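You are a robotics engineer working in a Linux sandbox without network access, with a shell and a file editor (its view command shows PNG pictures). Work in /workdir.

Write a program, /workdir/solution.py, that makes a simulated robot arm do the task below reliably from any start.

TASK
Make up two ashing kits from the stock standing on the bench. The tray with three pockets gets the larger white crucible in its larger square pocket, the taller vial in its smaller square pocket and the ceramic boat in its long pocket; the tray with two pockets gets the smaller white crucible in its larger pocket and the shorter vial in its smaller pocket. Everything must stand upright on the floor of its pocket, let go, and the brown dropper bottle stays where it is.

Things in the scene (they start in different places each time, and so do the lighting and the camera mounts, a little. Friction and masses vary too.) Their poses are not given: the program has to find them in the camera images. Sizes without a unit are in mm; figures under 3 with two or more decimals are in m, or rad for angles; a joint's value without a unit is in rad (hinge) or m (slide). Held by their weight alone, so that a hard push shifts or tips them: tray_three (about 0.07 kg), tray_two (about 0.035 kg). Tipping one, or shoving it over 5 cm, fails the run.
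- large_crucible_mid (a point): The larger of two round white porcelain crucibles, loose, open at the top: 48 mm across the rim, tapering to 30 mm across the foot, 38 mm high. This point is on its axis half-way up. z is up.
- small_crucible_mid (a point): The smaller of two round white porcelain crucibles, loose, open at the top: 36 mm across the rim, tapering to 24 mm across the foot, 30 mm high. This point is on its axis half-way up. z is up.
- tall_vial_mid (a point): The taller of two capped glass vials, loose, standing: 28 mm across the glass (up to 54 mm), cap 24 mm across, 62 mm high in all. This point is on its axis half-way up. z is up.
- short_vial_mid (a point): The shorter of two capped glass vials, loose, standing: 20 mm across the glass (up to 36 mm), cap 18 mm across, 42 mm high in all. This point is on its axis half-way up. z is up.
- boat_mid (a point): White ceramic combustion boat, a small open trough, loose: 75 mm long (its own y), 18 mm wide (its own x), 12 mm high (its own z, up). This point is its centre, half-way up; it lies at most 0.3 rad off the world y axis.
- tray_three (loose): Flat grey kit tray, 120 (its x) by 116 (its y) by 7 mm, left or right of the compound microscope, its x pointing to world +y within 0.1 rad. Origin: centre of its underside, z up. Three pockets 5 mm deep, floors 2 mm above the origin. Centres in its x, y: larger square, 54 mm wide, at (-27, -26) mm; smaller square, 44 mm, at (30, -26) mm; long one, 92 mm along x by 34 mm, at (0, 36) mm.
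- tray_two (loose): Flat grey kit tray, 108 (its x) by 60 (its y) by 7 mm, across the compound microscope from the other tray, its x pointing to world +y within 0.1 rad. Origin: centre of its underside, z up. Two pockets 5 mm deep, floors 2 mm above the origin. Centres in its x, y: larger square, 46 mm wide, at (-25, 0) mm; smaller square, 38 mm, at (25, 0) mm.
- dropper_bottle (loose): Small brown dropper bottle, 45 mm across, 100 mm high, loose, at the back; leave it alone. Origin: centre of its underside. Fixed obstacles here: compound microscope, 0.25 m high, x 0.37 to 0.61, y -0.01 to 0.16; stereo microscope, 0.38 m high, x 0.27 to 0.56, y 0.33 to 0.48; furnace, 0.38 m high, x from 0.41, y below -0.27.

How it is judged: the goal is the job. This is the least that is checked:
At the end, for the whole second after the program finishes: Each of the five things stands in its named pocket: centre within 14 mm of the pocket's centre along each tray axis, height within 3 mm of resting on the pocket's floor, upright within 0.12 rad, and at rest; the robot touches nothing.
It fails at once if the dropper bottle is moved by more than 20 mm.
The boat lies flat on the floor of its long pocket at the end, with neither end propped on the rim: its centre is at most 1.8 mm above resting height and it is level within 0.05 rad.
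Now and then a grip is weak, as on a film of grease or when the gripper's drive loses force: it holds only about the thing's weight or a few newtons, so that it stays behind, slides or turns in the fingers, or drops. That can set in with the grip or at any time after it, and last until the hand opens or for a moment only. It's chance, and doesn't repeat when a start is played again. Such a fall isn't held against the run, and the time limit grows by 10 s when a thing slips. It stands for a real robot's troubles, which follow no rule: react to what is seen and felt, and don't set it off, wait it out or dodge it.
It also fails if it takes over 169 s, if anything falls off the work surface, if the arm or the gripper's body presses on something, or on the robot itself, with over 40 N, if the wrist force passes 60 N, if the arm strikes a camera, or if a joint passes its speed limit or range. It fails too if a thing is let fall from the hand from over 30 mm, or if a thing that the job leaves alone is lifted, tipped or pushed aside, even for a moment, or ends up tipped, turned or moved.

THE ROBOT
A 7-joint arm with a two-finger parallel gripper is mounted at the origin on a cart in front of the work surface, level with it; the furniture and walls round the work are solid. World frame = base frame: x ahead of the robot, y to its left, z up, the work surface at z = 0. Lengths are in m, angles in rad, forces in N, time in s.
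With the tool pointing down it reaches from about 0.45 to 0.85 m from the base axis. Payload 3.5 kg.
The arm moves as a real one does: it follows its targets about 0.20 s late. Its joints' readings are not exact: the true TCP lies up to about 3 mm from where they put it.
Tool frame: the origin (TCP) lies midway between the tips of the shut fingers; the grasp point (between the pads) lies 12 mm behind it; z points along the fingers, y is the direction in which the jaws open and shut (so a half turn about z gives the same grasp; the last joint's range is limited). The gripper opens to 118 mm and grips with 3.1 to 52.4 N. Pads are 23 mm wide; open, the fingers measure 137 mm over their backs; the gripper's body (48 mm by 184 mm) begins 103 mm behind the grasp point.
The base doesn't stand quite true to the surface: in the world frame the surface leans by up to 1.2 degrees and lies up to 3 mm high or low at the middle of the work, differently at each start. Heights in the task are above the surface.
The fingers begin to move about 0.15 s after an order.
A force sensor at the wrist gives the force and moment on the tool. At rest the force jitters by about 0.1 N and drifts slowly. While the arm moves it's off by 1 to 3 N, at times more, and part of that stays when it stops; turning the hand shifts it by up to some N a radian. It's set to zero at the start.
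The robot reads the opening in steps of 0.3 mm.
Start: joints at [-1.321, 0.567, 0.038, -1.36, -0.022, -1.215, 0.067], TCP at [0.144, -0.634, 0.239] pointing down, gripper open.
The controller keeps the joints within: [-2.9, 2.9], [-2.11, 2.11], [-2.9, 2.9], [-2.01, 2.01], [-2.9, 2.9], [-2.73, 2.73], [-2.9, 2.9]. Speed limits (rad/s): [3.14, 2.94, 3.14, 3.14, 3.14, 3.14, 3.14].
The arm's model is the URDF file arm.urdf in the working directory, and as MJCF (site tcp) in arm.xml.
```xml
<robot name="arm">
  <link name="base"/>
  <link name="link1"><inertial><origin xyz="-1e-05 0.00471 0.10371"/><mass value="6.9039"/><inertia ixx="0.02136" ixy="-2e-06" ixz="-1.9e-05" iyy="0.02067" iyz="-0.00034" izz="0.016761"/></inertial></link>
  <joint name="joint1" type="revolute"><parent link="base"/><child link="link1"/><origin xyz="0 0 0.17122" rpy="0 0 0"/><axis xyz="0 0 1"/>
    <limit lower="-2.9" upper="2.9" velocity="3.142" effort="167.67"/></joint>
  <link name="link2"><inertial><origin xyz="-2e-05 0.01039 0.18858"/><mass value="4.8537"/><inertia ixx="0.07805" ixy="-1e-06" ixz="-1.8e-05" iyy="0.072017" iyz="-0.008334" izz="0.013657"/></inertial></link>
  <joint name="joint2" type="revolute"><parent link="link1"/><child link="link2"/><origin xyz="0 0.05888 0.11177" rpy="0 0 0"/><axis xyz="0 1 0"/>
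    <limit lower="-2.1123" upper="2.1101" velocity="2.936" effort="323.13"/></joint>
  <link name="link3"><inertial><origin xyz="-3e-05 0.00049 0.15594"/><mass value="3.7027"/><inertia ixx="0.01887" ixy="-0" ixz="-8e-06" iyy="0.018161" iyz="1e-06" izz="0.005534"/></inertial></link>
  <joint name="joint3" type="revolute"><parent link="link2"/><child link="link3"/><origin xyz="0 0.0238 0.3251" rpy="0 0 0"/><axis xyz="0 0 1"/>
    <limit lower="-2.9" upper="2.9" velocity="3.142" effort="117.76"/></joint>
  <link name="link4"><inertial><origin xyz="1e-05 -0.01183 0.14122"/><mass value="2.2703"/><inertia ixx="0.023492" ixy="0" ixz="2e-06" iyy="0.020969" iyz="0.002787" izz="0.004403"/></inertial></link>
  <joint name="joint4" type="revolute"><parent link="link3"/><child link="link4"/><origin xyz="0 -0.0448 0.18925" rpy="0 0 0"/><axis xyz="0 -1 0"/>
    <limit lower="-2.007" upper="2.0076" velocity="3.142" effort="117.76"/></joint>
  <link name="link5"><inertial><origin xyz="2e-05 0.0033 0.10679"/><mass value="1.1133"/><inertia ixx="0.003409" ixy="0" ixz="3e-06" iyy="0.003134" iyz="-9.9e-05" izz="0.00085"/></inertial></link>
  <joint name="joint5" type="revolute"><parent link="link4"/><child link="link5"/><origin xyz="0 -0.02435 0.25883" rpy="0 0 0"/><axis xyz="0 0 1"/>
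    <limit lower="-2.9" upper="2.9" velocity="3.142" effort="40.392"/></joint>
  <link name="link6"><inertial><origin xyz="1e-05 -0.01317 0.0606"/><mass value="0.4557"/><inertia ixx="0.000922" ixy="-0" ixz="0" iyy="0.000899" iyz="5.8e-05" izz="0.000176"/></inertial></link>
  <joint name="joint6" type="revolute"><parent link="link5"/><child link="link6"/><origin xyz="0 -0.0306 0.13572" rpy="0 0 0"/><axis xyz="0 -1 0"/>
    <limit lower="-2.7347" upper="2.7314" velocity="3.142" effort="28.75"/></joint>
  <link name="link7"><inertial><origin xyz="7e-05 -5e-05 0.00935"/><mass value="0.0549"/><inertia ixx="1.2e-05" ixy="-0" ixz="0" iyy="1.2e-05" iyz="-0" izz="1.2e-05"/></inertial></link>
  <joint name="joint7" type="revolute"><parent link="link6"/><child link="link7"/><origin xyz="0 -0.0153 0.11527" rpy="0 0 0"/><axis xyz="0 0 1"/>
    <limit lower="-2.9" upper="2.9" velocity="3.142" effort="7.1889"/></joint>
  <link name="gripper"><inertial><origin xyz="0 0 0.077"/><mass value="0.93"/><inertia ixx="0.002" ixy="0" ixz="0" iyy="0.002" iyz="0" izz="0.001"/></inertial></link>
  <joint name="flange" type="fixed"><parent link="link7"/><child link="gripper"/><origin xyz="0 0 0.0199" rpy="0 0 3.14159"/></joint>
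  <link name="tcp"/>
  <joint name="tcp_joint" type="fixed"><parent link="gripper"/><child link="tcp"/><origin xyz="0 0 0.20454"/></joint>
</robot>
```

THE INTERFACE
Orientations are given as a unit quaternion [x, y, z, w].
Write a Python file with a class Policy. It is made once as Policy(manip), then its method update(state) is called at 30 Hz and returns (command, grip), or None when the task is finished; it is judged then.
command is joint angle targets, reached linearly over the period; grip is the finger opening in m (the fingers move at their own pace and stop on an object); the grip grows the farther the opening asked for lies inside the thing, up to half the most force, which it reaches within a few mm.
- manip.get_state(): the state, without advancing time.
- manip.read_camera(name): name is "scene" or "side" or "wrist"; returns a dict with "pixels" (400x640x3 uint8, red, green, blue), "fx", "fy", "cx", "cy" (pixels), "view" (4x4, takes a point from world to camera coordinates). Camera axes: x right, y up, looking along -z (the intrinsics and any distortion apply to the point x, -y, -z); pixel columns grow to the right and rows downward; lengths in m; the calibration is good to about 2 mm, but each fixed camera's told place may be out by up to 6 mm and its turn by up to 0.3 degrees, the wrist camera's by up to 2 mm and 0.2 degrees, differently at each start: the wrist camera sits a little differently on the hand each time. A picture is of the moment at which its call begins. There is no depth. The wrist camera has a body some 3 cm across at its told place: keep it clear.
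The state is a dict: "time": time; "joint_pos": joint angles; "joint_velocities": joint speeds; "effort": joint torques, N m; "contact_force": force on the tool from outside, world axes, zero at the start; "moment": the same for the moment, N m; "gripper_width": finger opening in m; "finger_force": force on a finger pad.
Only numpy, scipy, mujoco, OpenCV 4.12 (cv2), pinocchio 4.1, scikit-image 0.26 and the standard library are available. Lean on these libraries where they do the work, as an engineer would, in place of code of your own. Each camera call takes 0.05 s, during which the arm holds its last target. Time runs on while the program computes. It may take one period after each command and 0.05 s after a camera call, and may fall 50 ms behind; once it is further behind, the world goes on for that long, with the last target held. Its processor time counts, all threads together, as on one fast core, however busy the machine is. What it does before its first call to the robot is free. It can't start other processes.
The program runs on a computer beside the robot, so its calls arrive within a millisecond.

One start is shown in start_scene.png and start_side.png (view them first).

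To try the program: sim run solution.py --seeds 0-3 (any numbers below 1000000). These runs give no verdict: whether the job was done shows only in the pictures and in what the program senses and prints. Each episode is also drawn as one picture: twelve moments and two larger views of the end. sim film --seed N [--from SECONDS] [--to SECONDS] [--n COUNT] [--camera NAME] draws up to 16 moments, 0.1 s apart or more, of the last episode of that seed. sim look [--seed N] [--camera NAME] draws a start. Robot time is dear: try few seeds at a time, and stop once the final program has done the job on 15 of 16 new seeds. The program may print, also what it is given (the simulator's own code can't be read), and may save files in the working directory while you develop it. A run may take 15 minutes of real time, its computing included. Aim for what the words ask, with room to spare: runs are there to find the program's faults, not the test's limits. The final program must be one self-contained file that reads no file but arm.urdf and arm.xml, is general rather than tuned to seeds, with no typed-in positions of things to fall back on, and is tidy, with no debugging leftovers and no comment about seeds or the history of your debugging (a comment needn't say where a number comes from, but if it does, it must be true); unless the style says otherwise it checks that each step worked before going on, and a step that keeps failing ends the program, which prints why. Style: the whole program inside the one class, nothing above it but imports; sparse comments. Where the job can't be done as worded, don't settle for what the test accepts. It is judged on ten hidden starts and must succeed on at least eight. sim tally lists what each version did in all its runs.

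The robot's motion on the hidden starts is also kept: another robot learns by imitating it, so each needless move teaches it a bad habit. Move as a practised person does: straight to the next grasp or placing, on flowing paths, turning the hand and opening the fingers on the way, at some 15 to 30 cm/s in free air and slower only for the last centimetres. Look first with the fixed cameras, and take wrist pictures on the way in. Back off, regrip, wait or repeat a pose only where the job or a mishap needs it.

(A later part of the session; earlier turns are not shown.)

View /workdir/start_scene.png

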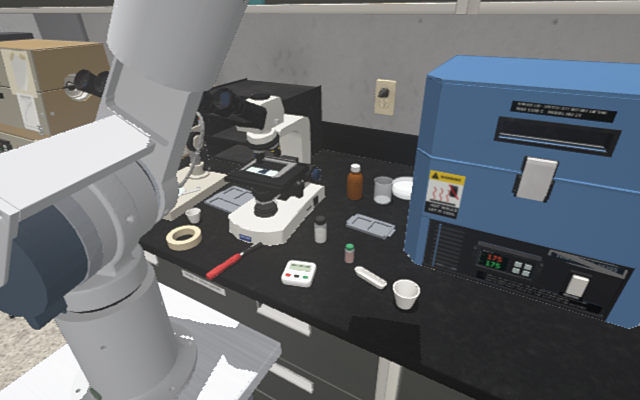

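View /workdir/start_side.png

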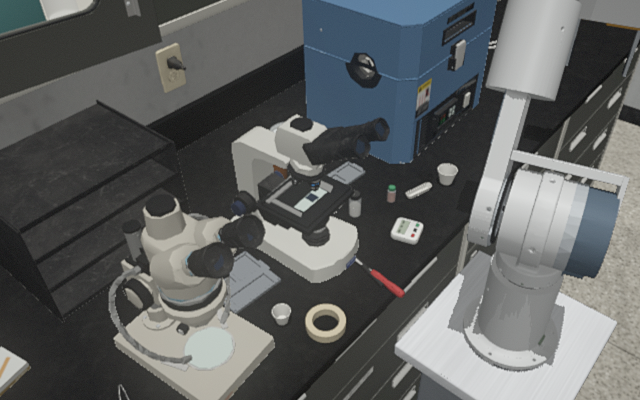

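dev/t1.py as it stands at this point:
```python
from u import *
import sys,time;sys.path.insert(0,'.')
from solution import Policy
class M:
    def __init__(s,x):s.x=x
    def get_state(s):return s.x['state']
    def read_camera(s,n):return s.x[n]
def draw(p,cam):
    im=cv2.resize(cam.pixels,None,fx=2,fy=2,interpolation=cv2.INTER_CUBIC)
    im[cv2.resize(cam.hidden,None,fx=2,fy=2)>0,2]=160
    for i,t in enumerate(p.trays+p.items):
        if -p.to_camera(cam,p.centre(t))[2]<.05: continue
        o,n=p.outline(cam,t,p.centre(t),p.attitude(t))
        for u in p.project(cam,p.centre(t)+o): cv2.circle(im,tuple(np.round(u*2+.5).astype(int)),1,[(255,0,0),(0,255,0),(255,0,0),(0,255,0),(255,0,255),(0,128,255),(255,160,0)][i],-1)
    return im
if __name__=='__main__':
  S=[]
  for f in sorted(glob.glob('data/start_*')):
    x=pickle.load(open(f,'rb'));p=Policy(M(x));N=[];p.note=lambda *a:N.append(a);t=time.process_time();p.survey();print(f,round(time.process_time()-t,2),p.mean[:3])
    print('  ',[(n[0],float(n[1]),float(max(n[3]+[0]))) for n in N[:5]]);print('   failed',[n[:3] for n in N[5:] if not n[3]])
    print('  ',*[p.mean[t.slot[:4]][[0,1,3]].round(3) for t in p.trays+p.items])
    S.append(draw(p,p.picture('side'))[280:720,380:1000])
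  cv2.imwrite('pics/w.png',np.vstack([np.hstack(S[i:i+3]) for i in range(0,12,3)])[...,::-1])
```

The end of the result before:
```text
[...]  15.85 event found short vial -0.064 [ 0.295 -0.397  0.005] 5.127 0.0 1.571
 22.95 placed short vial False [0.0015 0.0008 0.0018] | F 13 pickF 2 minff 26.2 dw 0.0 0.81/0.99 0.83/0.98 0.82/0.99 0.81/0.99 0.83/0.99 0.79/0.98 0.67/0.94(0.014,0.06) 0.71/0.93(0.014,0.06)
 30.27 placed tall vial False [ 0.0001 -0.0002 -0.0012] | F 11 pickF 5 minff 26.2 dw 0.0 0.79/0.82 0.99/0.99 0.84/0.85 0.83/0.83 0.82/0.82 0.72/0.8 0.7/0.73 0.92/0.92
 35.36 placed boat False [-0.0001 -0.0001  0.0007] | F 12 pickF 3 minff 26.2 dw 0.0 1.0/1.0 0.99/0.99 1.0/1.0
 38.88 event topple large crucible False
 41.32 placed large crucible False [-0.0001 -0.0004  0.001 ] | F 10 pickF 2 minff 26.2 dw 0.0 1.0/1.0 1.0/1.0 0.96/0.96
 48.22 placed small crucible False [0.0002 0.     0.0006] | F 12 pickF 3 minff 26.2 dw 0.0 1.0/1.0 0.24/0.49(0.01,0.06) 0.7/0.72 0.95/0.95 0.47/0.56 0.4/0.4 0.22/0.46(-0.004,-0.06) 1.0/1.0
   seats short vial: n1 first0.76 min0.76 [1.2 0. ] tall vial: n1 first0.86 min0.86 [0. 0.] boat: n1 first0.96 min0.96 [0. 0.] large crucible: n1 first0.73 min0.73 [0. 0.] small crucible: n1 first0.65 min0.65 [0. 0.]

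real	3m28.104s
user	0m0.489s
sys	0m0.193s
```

```bash
cd /workdir && cat arm.xml | head -60; ls -la data/run_92035*; sim film --seed 8 --from 3.4 --to 4.35 --n 4 --camera side; sim film --seed 7 --from 6 --to 16 --n 12
```

View /workdir/pics/film_30_8.png

```text
<mujoco model="arm">
  <compiler angle="radian" eulerseq="XYZ"/>
  <worldbody>
    <body name="link1" pos="0 0 0.17122" euler="0 0 0">
      <joint name="joint1" axis="0 0 1" range="-2.9 2.9" armature="4.45"/>
      <inertial pos="-1e-05 0.00471 0.10371" mass="6.9039" fullinertia="0.02136 0.02067 0.016761 -2e-06 -1.9e-05 -0.00034"/>
      <body name="link2" pos="0 0.05888 0.11177" euler="0 0 0">
        <joint name="joint2" axis="0 1 0" range="-2.1123 2.1101" armature="11.7"/>
        <inertial pos="-2e-05 0.01039 0.18858" mass="4.8537" fullinertia="0.07805 0.072017 0.013657 -1e-06 -1.8e-05 -0.008334"/>
        <body name="link3" pos="0 0.0238 0.3251" euler="0 0 0">
          <joint name="joint3" axis="0 0 1" range="-2.9 2.9" armature="2.44"/>
          <inertial pos="-3e-05 0.00049 0.15594" mass="3.7027" fullinertia="0.01887 0.018161 0.005534 -0 -8e-06 1e-06"/>
          <body name="link4" pos="0 -0.0448 0.18925" euler="0 0 0">
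            <joint name="joint4" axis="0 -1 0" range="-2.007 2.0076" armature="1.5"/>
            <inertial pos="1e-05 -0.01183 0.14122" mass="2.2703" fullinertia="0.023492 0.020969 0.004403 0 2e-06 0.002787"/>
            <body name="link5" pos="0 -0.02435 0.25883" euler="0 0 0">
              <joint name="joint5" axis="0 0 1" range="-2.9 2.9" armature="0.248"/>
              <inertial pos="2e-05 0.0033 0.10679" mass="1.1133" fullinertia="0.003409 0.003134 0.00085 0 3e-06 -9.9e-05"/>
              <body name="link6" pos="0 -0.0306 0.13572" euler="0 0 0">
                <joint name="joint6" axis="0 -1 0" range="-2.7347 2.7314" armature="0.151"/>
                <inertial pos="1e-05 -0.01317 0.0606" mass="0.4557" fullinertia="0.000922 0.000899 0.000176 -0 0 5.8e-05"/>
                <body name="link7" pos="0 -0.0153 0.11527" euler="0 0 0">
                  <joint name="joint7" axis="0 0 1" range="-2.9 2.9" armature="0.0186"/>
                  <inertial pos="7e-05 -5e-05 0.00935" mass="0.0549" fullinertia="1.2e-05 1.2e-05 1.2e-05 -0 0 -0"/>
                  <body name="gripper" pos="0 0 0.0199" euler="0 0 3.14159">
                    <inertial pos="0 0 0.077" mass="0.93" diaginertia="0.002 0.002 0.001"/>
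                    <site name="tcp" pos="0 0 0.20454"/>
                  </body>
                </body>
              </body>
            </body>
          </body>
        </body>
      </body>
    </body>
  </worldbody>
</mujoco>-rw-r--r-- 1 agent agent 40460020 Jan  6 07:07 data/run_92035.pkl
-rw-r--r-- 1 agent agent     5878 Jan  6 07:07 data/run_92035.txt
picture: /workdir/pics/part_1_8.png
picture: /workdir/pics/part_2_7.png
```

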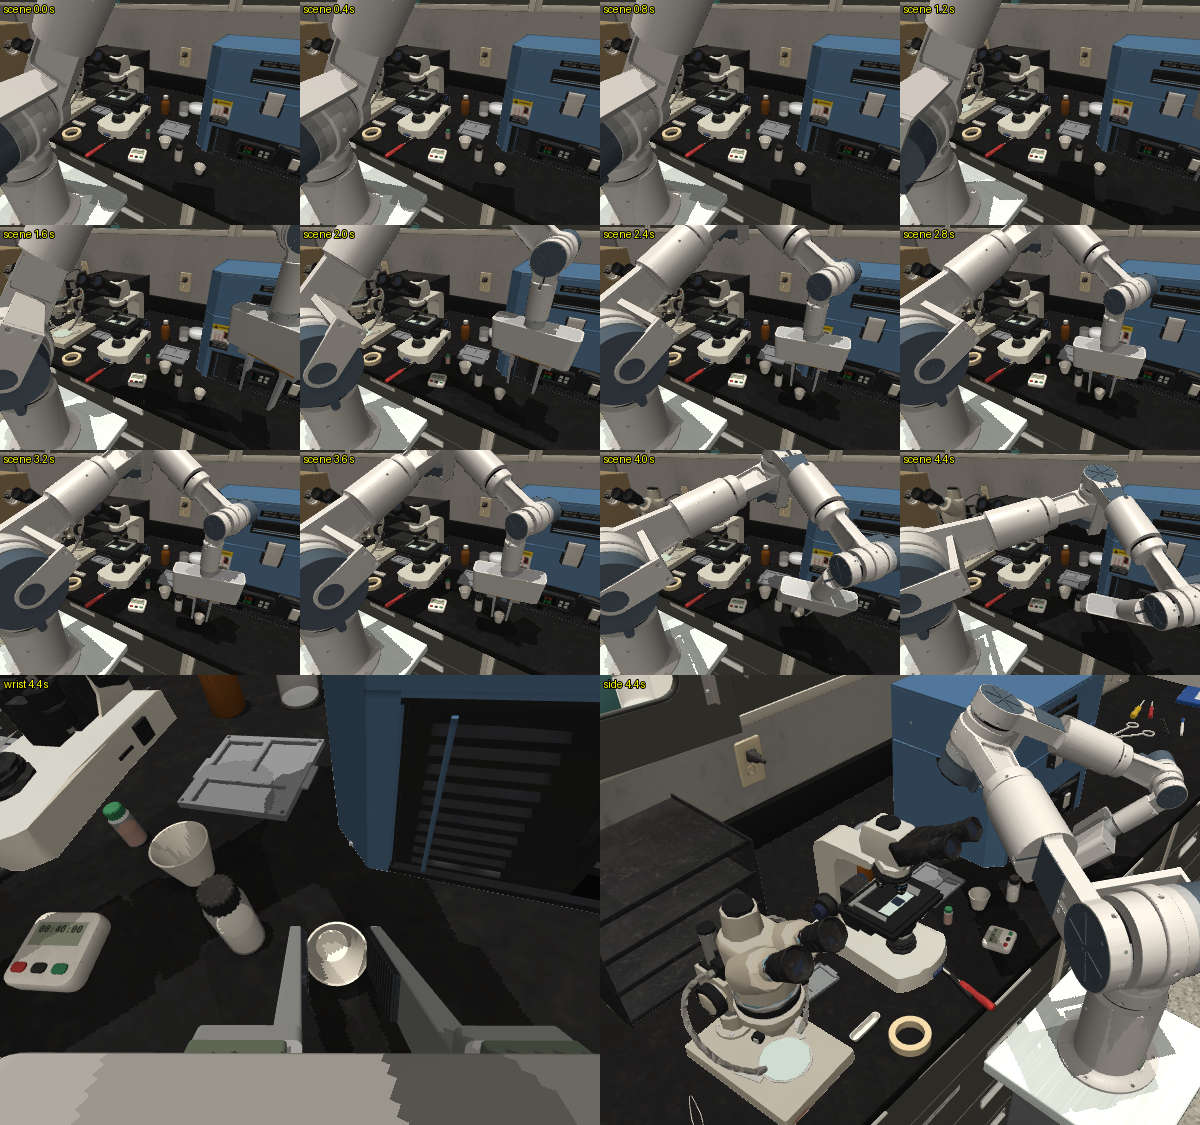

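```bash
cd /workdir && export OMP_NUM_THREADS=1; cat > dev/t6.py <<'E'
from t1 import *
p=Policy(None);T=[]
for k in (68458,85060,92035,84723):
    log,pics=pickle.load(open(f'data/run_{k}.pkl','rb'))
    Q=np.array([l[0]['joint_pos'] for l in log]);o,a=p.forward(Q)
    S=np.array([(0,y,0.189,0.065) for y in (-.05,0.02,.09)]+[(0,0,z,.065) for z in (-.05,0.05)])
    g=p.gaps(o[:,2],a[:,2],S,p.FIXED);print(k,g.min(),log[g.argmin()][0]['time'],o[g.argmin(),3],Q[g.argmin()])
    n,st,c,*_=pics[-2];p.manip=M({n:c,'state':st});cam=p.picture(n);o,a=p.forward(st['joint_pos'][None]);im=cv2.resize(cam.pixels,None,fx=1.5,fy=1.5)
    for s in S:
        P=o[0,2]+a[0,2]@s[:3];cv2.circle(im,tuple((p.project(cam,P)*1.5).astype(int)),int(1.5*s[3]*cam.fx/-p.to_camera(cam,P)[2]),(255,0,0),1)
    T.append(im)
cv2.imwrite('pics/w.png',np.vstack([np.hstack(T[:2]),np.hstack(T[2:])])[...,::-1])
E
python3 dev/t6.py
```

View /workdir/pics/w.png

View /workdir/pics/part_2_7.png

```text
68458 -0.03980691665680304 34.2167 [0.4065 0.2386 0.5025] [ 0.3937  1.2108 -1.1518 -1.9708  1.175  -0.7444  0.4772]
85060 -0.024511443765439275 39.5 [0.4039 0.2384 0.5096] [ 0.3828  1.1998 -1.2906 -1.9765  1.1859 -0.8954  0.4032]
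92035 -0.02694854222930257 3.45 [ 0.4435 -0.0242  0.5528] [-0.1962  1.0983 -1.1106 -1.9383  1.4133 -1.107  -2.1738]
84723 0.031001947314365647 8.9667 [0.3846 0.1883 0.5767] [ 0.3145  1.0402 -1.043  -1.9629  1.2173 -0.8571 -0.4516]
```

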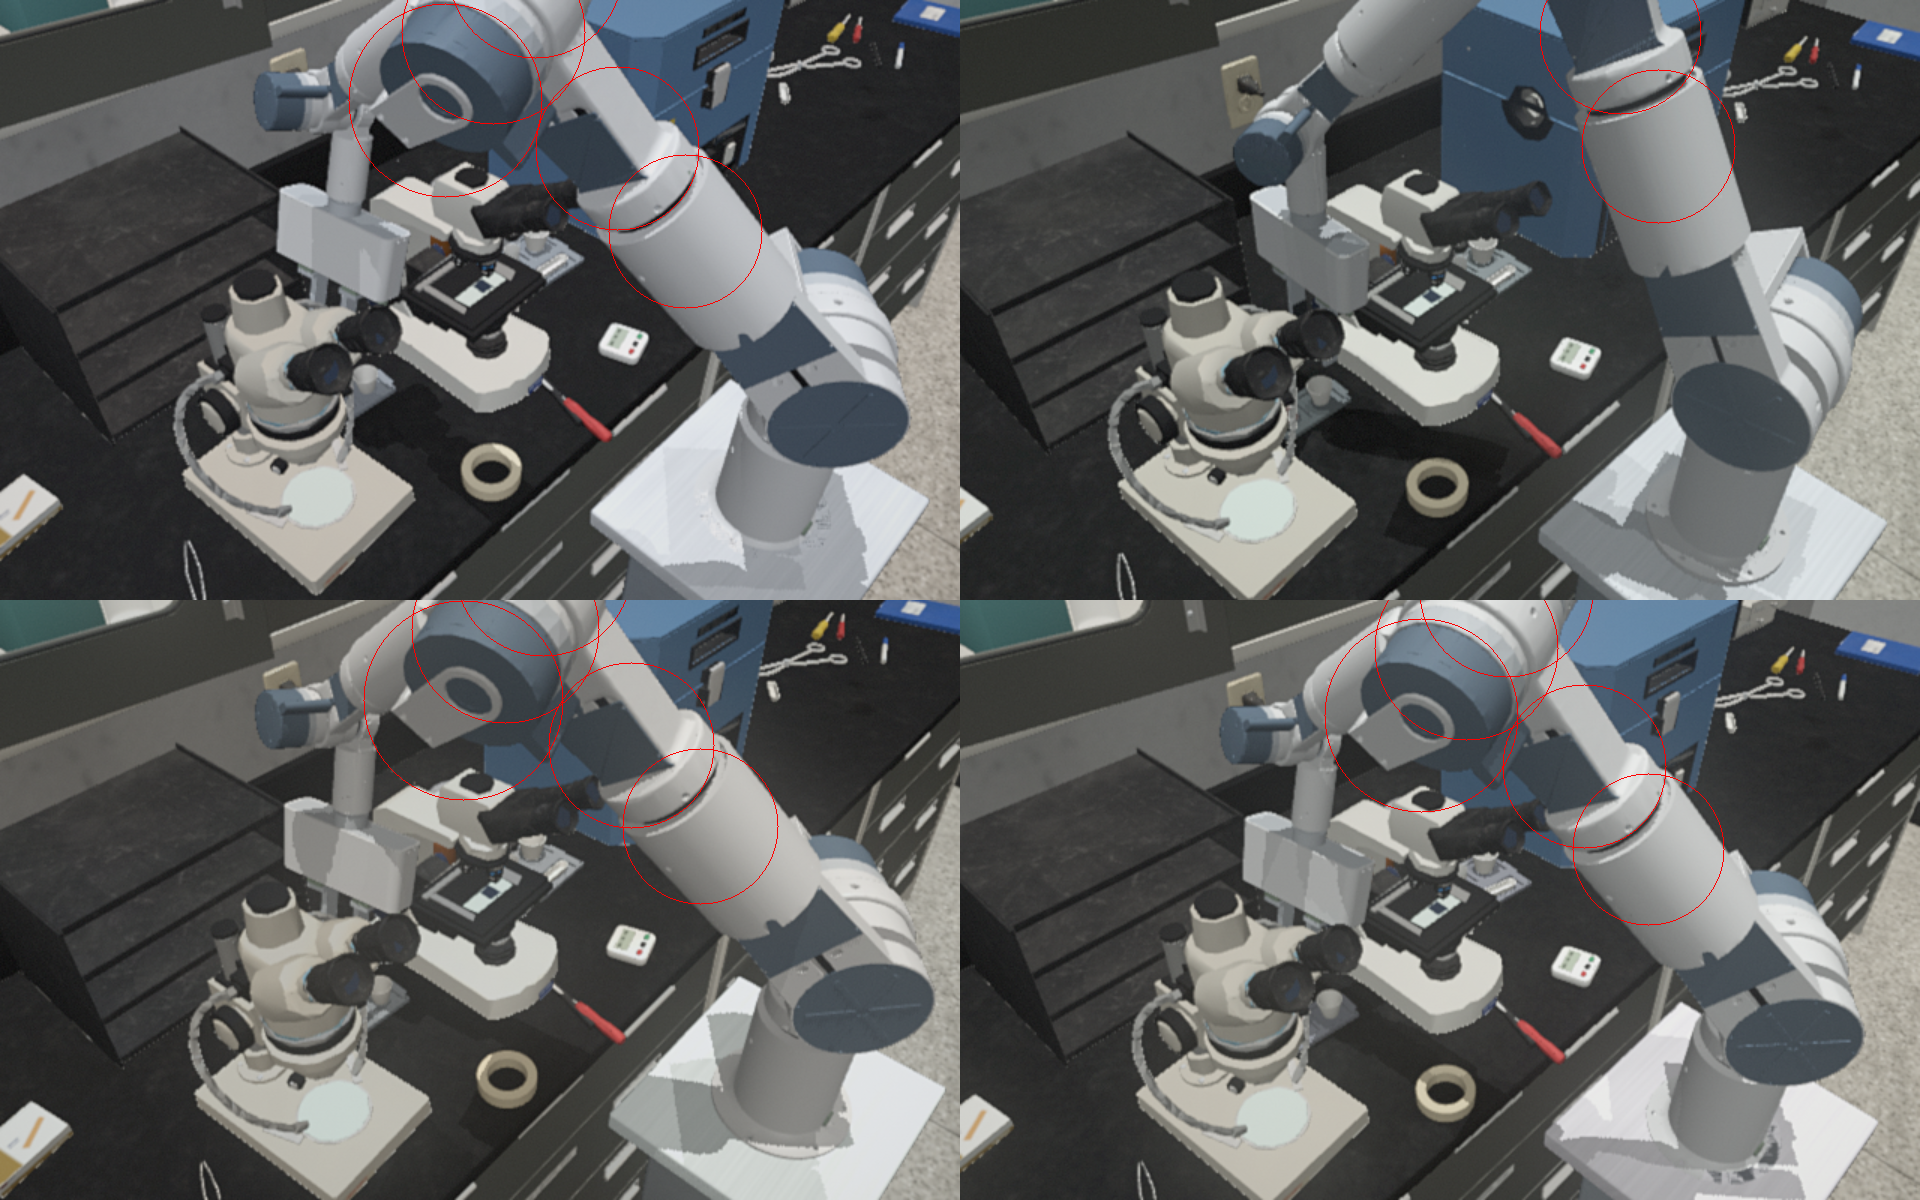

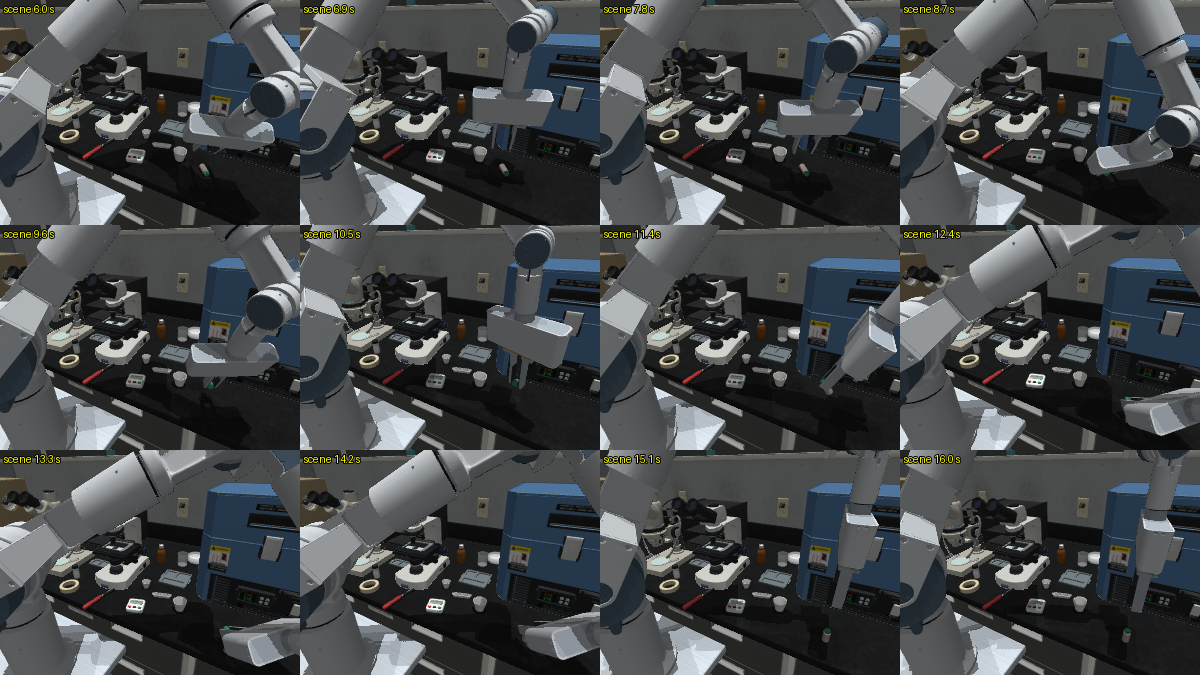

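```bash
cd /workdir && export OMP_NUM_THREADS=1; cat > dev/t6.py <<'E'
from t1 import *
p=Policy(None);T=[]
S=np.array([(.055*np.cos(a),y,0.189+.055*np.sin(a),0.002) for y in (.03,.09) for a in np.arange(12)*np.pi/6]+[(0,0,z,.062) for z in (-.18,-.11,-.04)]+[(0,.04,z,.04) for z in (.04,.1)])
for k in (68458,85060,92035,84723,64822,55990,83028):
    log,pics=pickle.load(open(f'data/run_{k}.pkl','rb'))
    Q=np.array([l[0]['joint_pos'] for l in log]);o,a=p.forward(Q)
    print(k,end=' ')
    for s in (S[:24],S[24:27],S[27:]):
        G=np.array([p.gaps(o[:,2],a[:,2],s,b[None]) for b in p.FIXED]);b,i=np.unravel_index(G.argmin(),G.shape);print(f'{G.min():.3f} box{b} t{log[i][0]["time"]:.0f} q3 {Q[i,2]:.2f}',end=' | ')
    print()
    if len(T)<4:
      for j in ((-2,) if k!=85060 else (0,1)):
        n,st,c,*_=pics[j];p.manip=M({n:c,'state':st});cam=p.picture(n);o,a=p.forward(st['joint_pos'][None]);im=cv2.resize(cam.pixels,None,fx=1.5,fy=1.5)
        for s in S:
            P=o[0,2]+a[0,2]@s[:3];cv2.circle(im,tuple((p.project(cam,P)*1.5).astype(int)),int(1.5*s[3]*cam.fx/-p.to_camera(cam,P)[2]),(255,0,0),1)
        T.append(im)
cv2.imwrite('pics/w.png',np.vstack([np.hstack(T[:2]),np.hstack(T[2:4])])[...,::-1])
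E
python3 dev/t6.py; sim film --seed 6 --from 32.5 --to 35 --n 6 --camera side
```

View /workdir/pics/w.png

View /workdir/pics/part_3_6.png

```text
68458 0.014 box3 t34 q3 -1.15 | -0.022 box2 t4 q3 -1.11 | 0.004 box2 t4 q3 -1.11 | 
85060 -0.007 box3 t37 q3 -1.33 | -0.018 box2 t18 q3 -1.05 | 0.009 box2 t18 q3 -1.05 | 
92035 0.076 box1 t3 q3 -1.11 | -0.023 box2 t3 q3 -1.11 | 0.002 box2 t3 q3 -1.11 | 
84723 0.096 box3 t9 q3 -1.04 | 0.032 box2 t9 q3 -1.04 | 0.066 box2 t9 q3 -1.04 | 
64822 0.116 box3 t5 q3 -1.29 | 0.024 box2 t4 q3 -1.26 | 0.045 box2 t5 q3 -1.28 | 
55990 0.045 box3 t27 q3 -1.08 | 0.016 box2 t27 q3 -1.08 | 0.058 box2 t4 q3 -1.26 | 
83028 0.035 box3 t21 q3 -1.25 | -0.027 box2 t4 q3 -1.11 | -0.001 box2 t4 q3 -1.11 | 
picture: /workdir/pics/part_3_6.png
```

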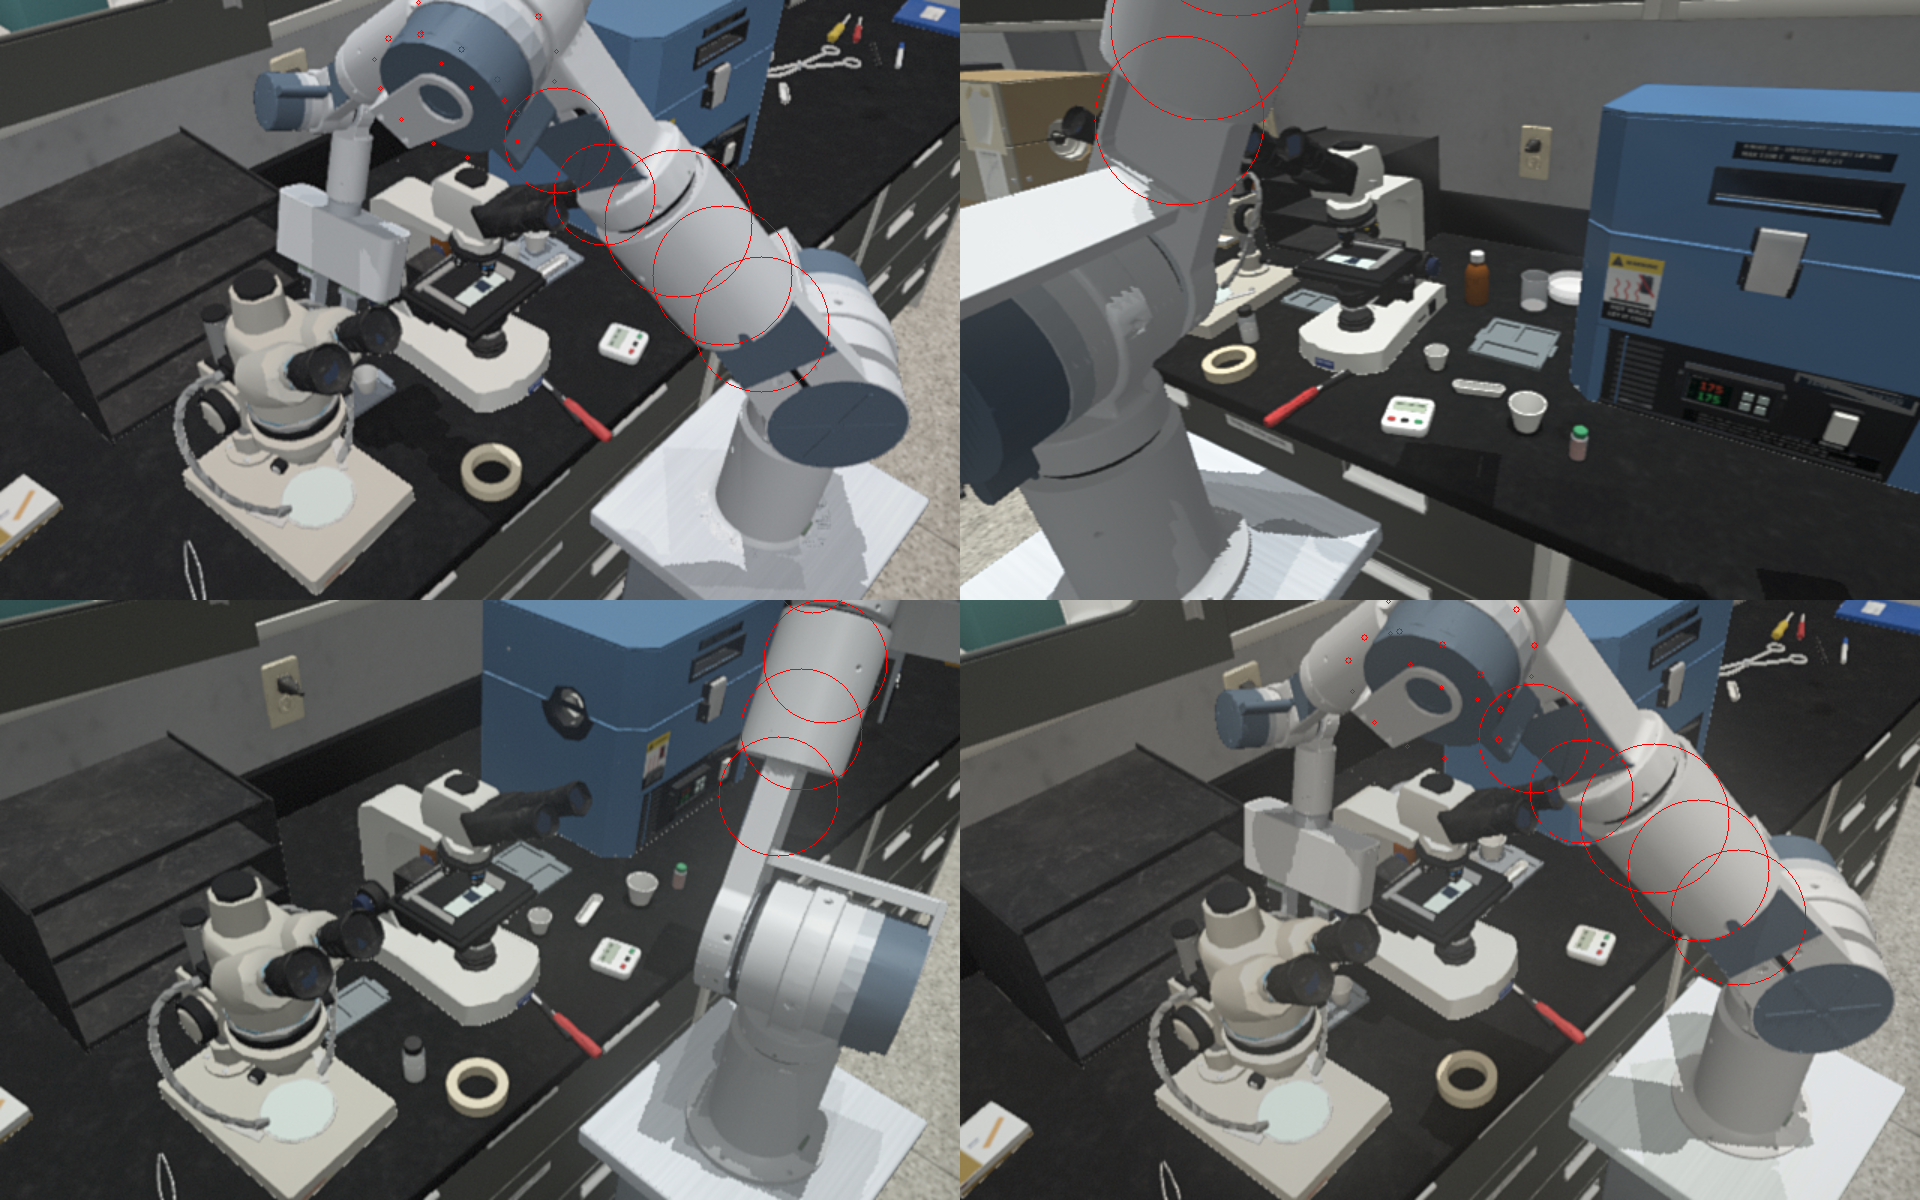

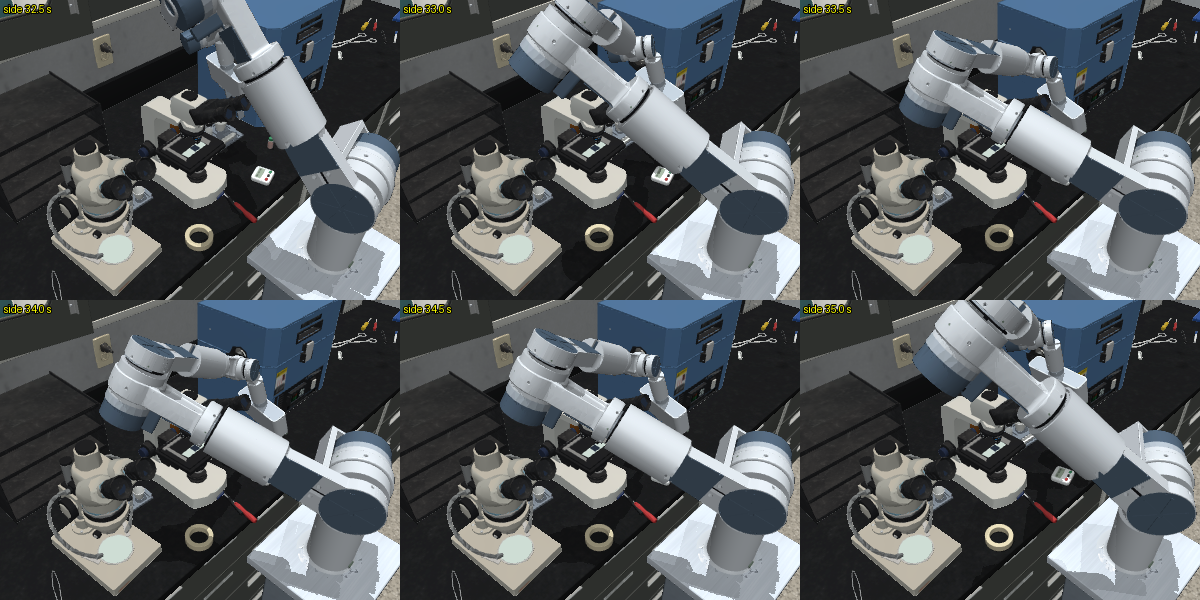

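```bash
cd /workdir && export OMP_NUM_THREADS=1; cat > dev/t7.py <<'E'
from t1 import *
p=Policy(None);T=[]
log,pics=pickle.load(open(f'data/run_85060.pkl','rb'))
p.mean=pics[-1][3]
for j,(x0,y0) in ((-3,(170,60)),(1,(270,80))):
    n,st,c,*_=pics[j];p.manip=M({n:c,'state':st});cam=p.picture(n);k=6
    im=cv2.resize((255*(cam.pixels[y0:y0+110,x0:x0+140]/255.)**.55).astype(np.uint8),None,fx=k,fy=k,interpolation=cv2.INTER_CUBIC)
    for b in p.FIXED[1:3]:
        C=np.array([(x,y,z) for x in b[[0,3]] for y in b[[1,4]] for z in b[[2,5]]]);C[:,2]+=p.bench_height(C);U=((p.project(cam,C)-[x0,y0]+.5)*k).astype(int)
        for i in range(8):
            for d in (1,2,4):
                if not i&d: cv2.line(im,tuple(U[i]),tuple(U[i+d]),(255,0,0),1)
    T.append(im)
cv2.imwrite('pics/w.png',np.hstack(T)[...,::-1])
E
python3 dev/t7.py; cat dev/t3.py; sim film --seed 3 --from 3 --to 4.5 --n 4 --camera scene
```

View /workdir/pics/w.png

```text
from t1 import *
np.set_printoptions(precision=3)
class Fake:
    def __init__(s,x): s.x=x;s.st=dict(x['state'])
    def get_state(s):return s.st
    def read_camera(s,n):return s.x[n]
def go(f):
    m=Fake(pickle.load(open(f,'rb')));p=Policy(m);out=[f];t0=[time.process_time()]
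    def note(*a):
        if a[0] in('style','route'): out.append(f"  {m.st['time']:5.1f} cpu{time.process_time()-t0[0]:.2f} "+' '.join(map(str,a)));t0[0]=time.process_time()
    p.note=note;p.look=lambda:[setattr(i,'status','seated') for i in p.items if i.status=='placed'];V=[np.zeros(7)];worst=1
    while True:
        t0[0]=time.process_time()
        r=p.update(m.st)
        if r is None:break
        V.append(np.abs(r[0]-m.st['joint_pos'])*30)
        w=r[1]+(.009 if r[1]<m.st['gripper_width']+1e-6 and any(abs(r[1]+.01-i.width)<1e-6 for i in p.items) else 0)
        m.st=dict(m.st,time=m.st['time']+1/30,joint_pos=r[0].copy(),gripper_width=w,finger_force=26*(w>r[1]))
    out.append(f"  total {m.st['time']:.1f} vmax {np.max(V,0)}");return '\n'.join(out)
if __name__=='__main__':
    from multiprocessing import Pool
    for o in Pool(4).map(go,sorted(glob.glob('data/start_*'))):print(o)
picture: /workdir/pics/part_4_3.png
```

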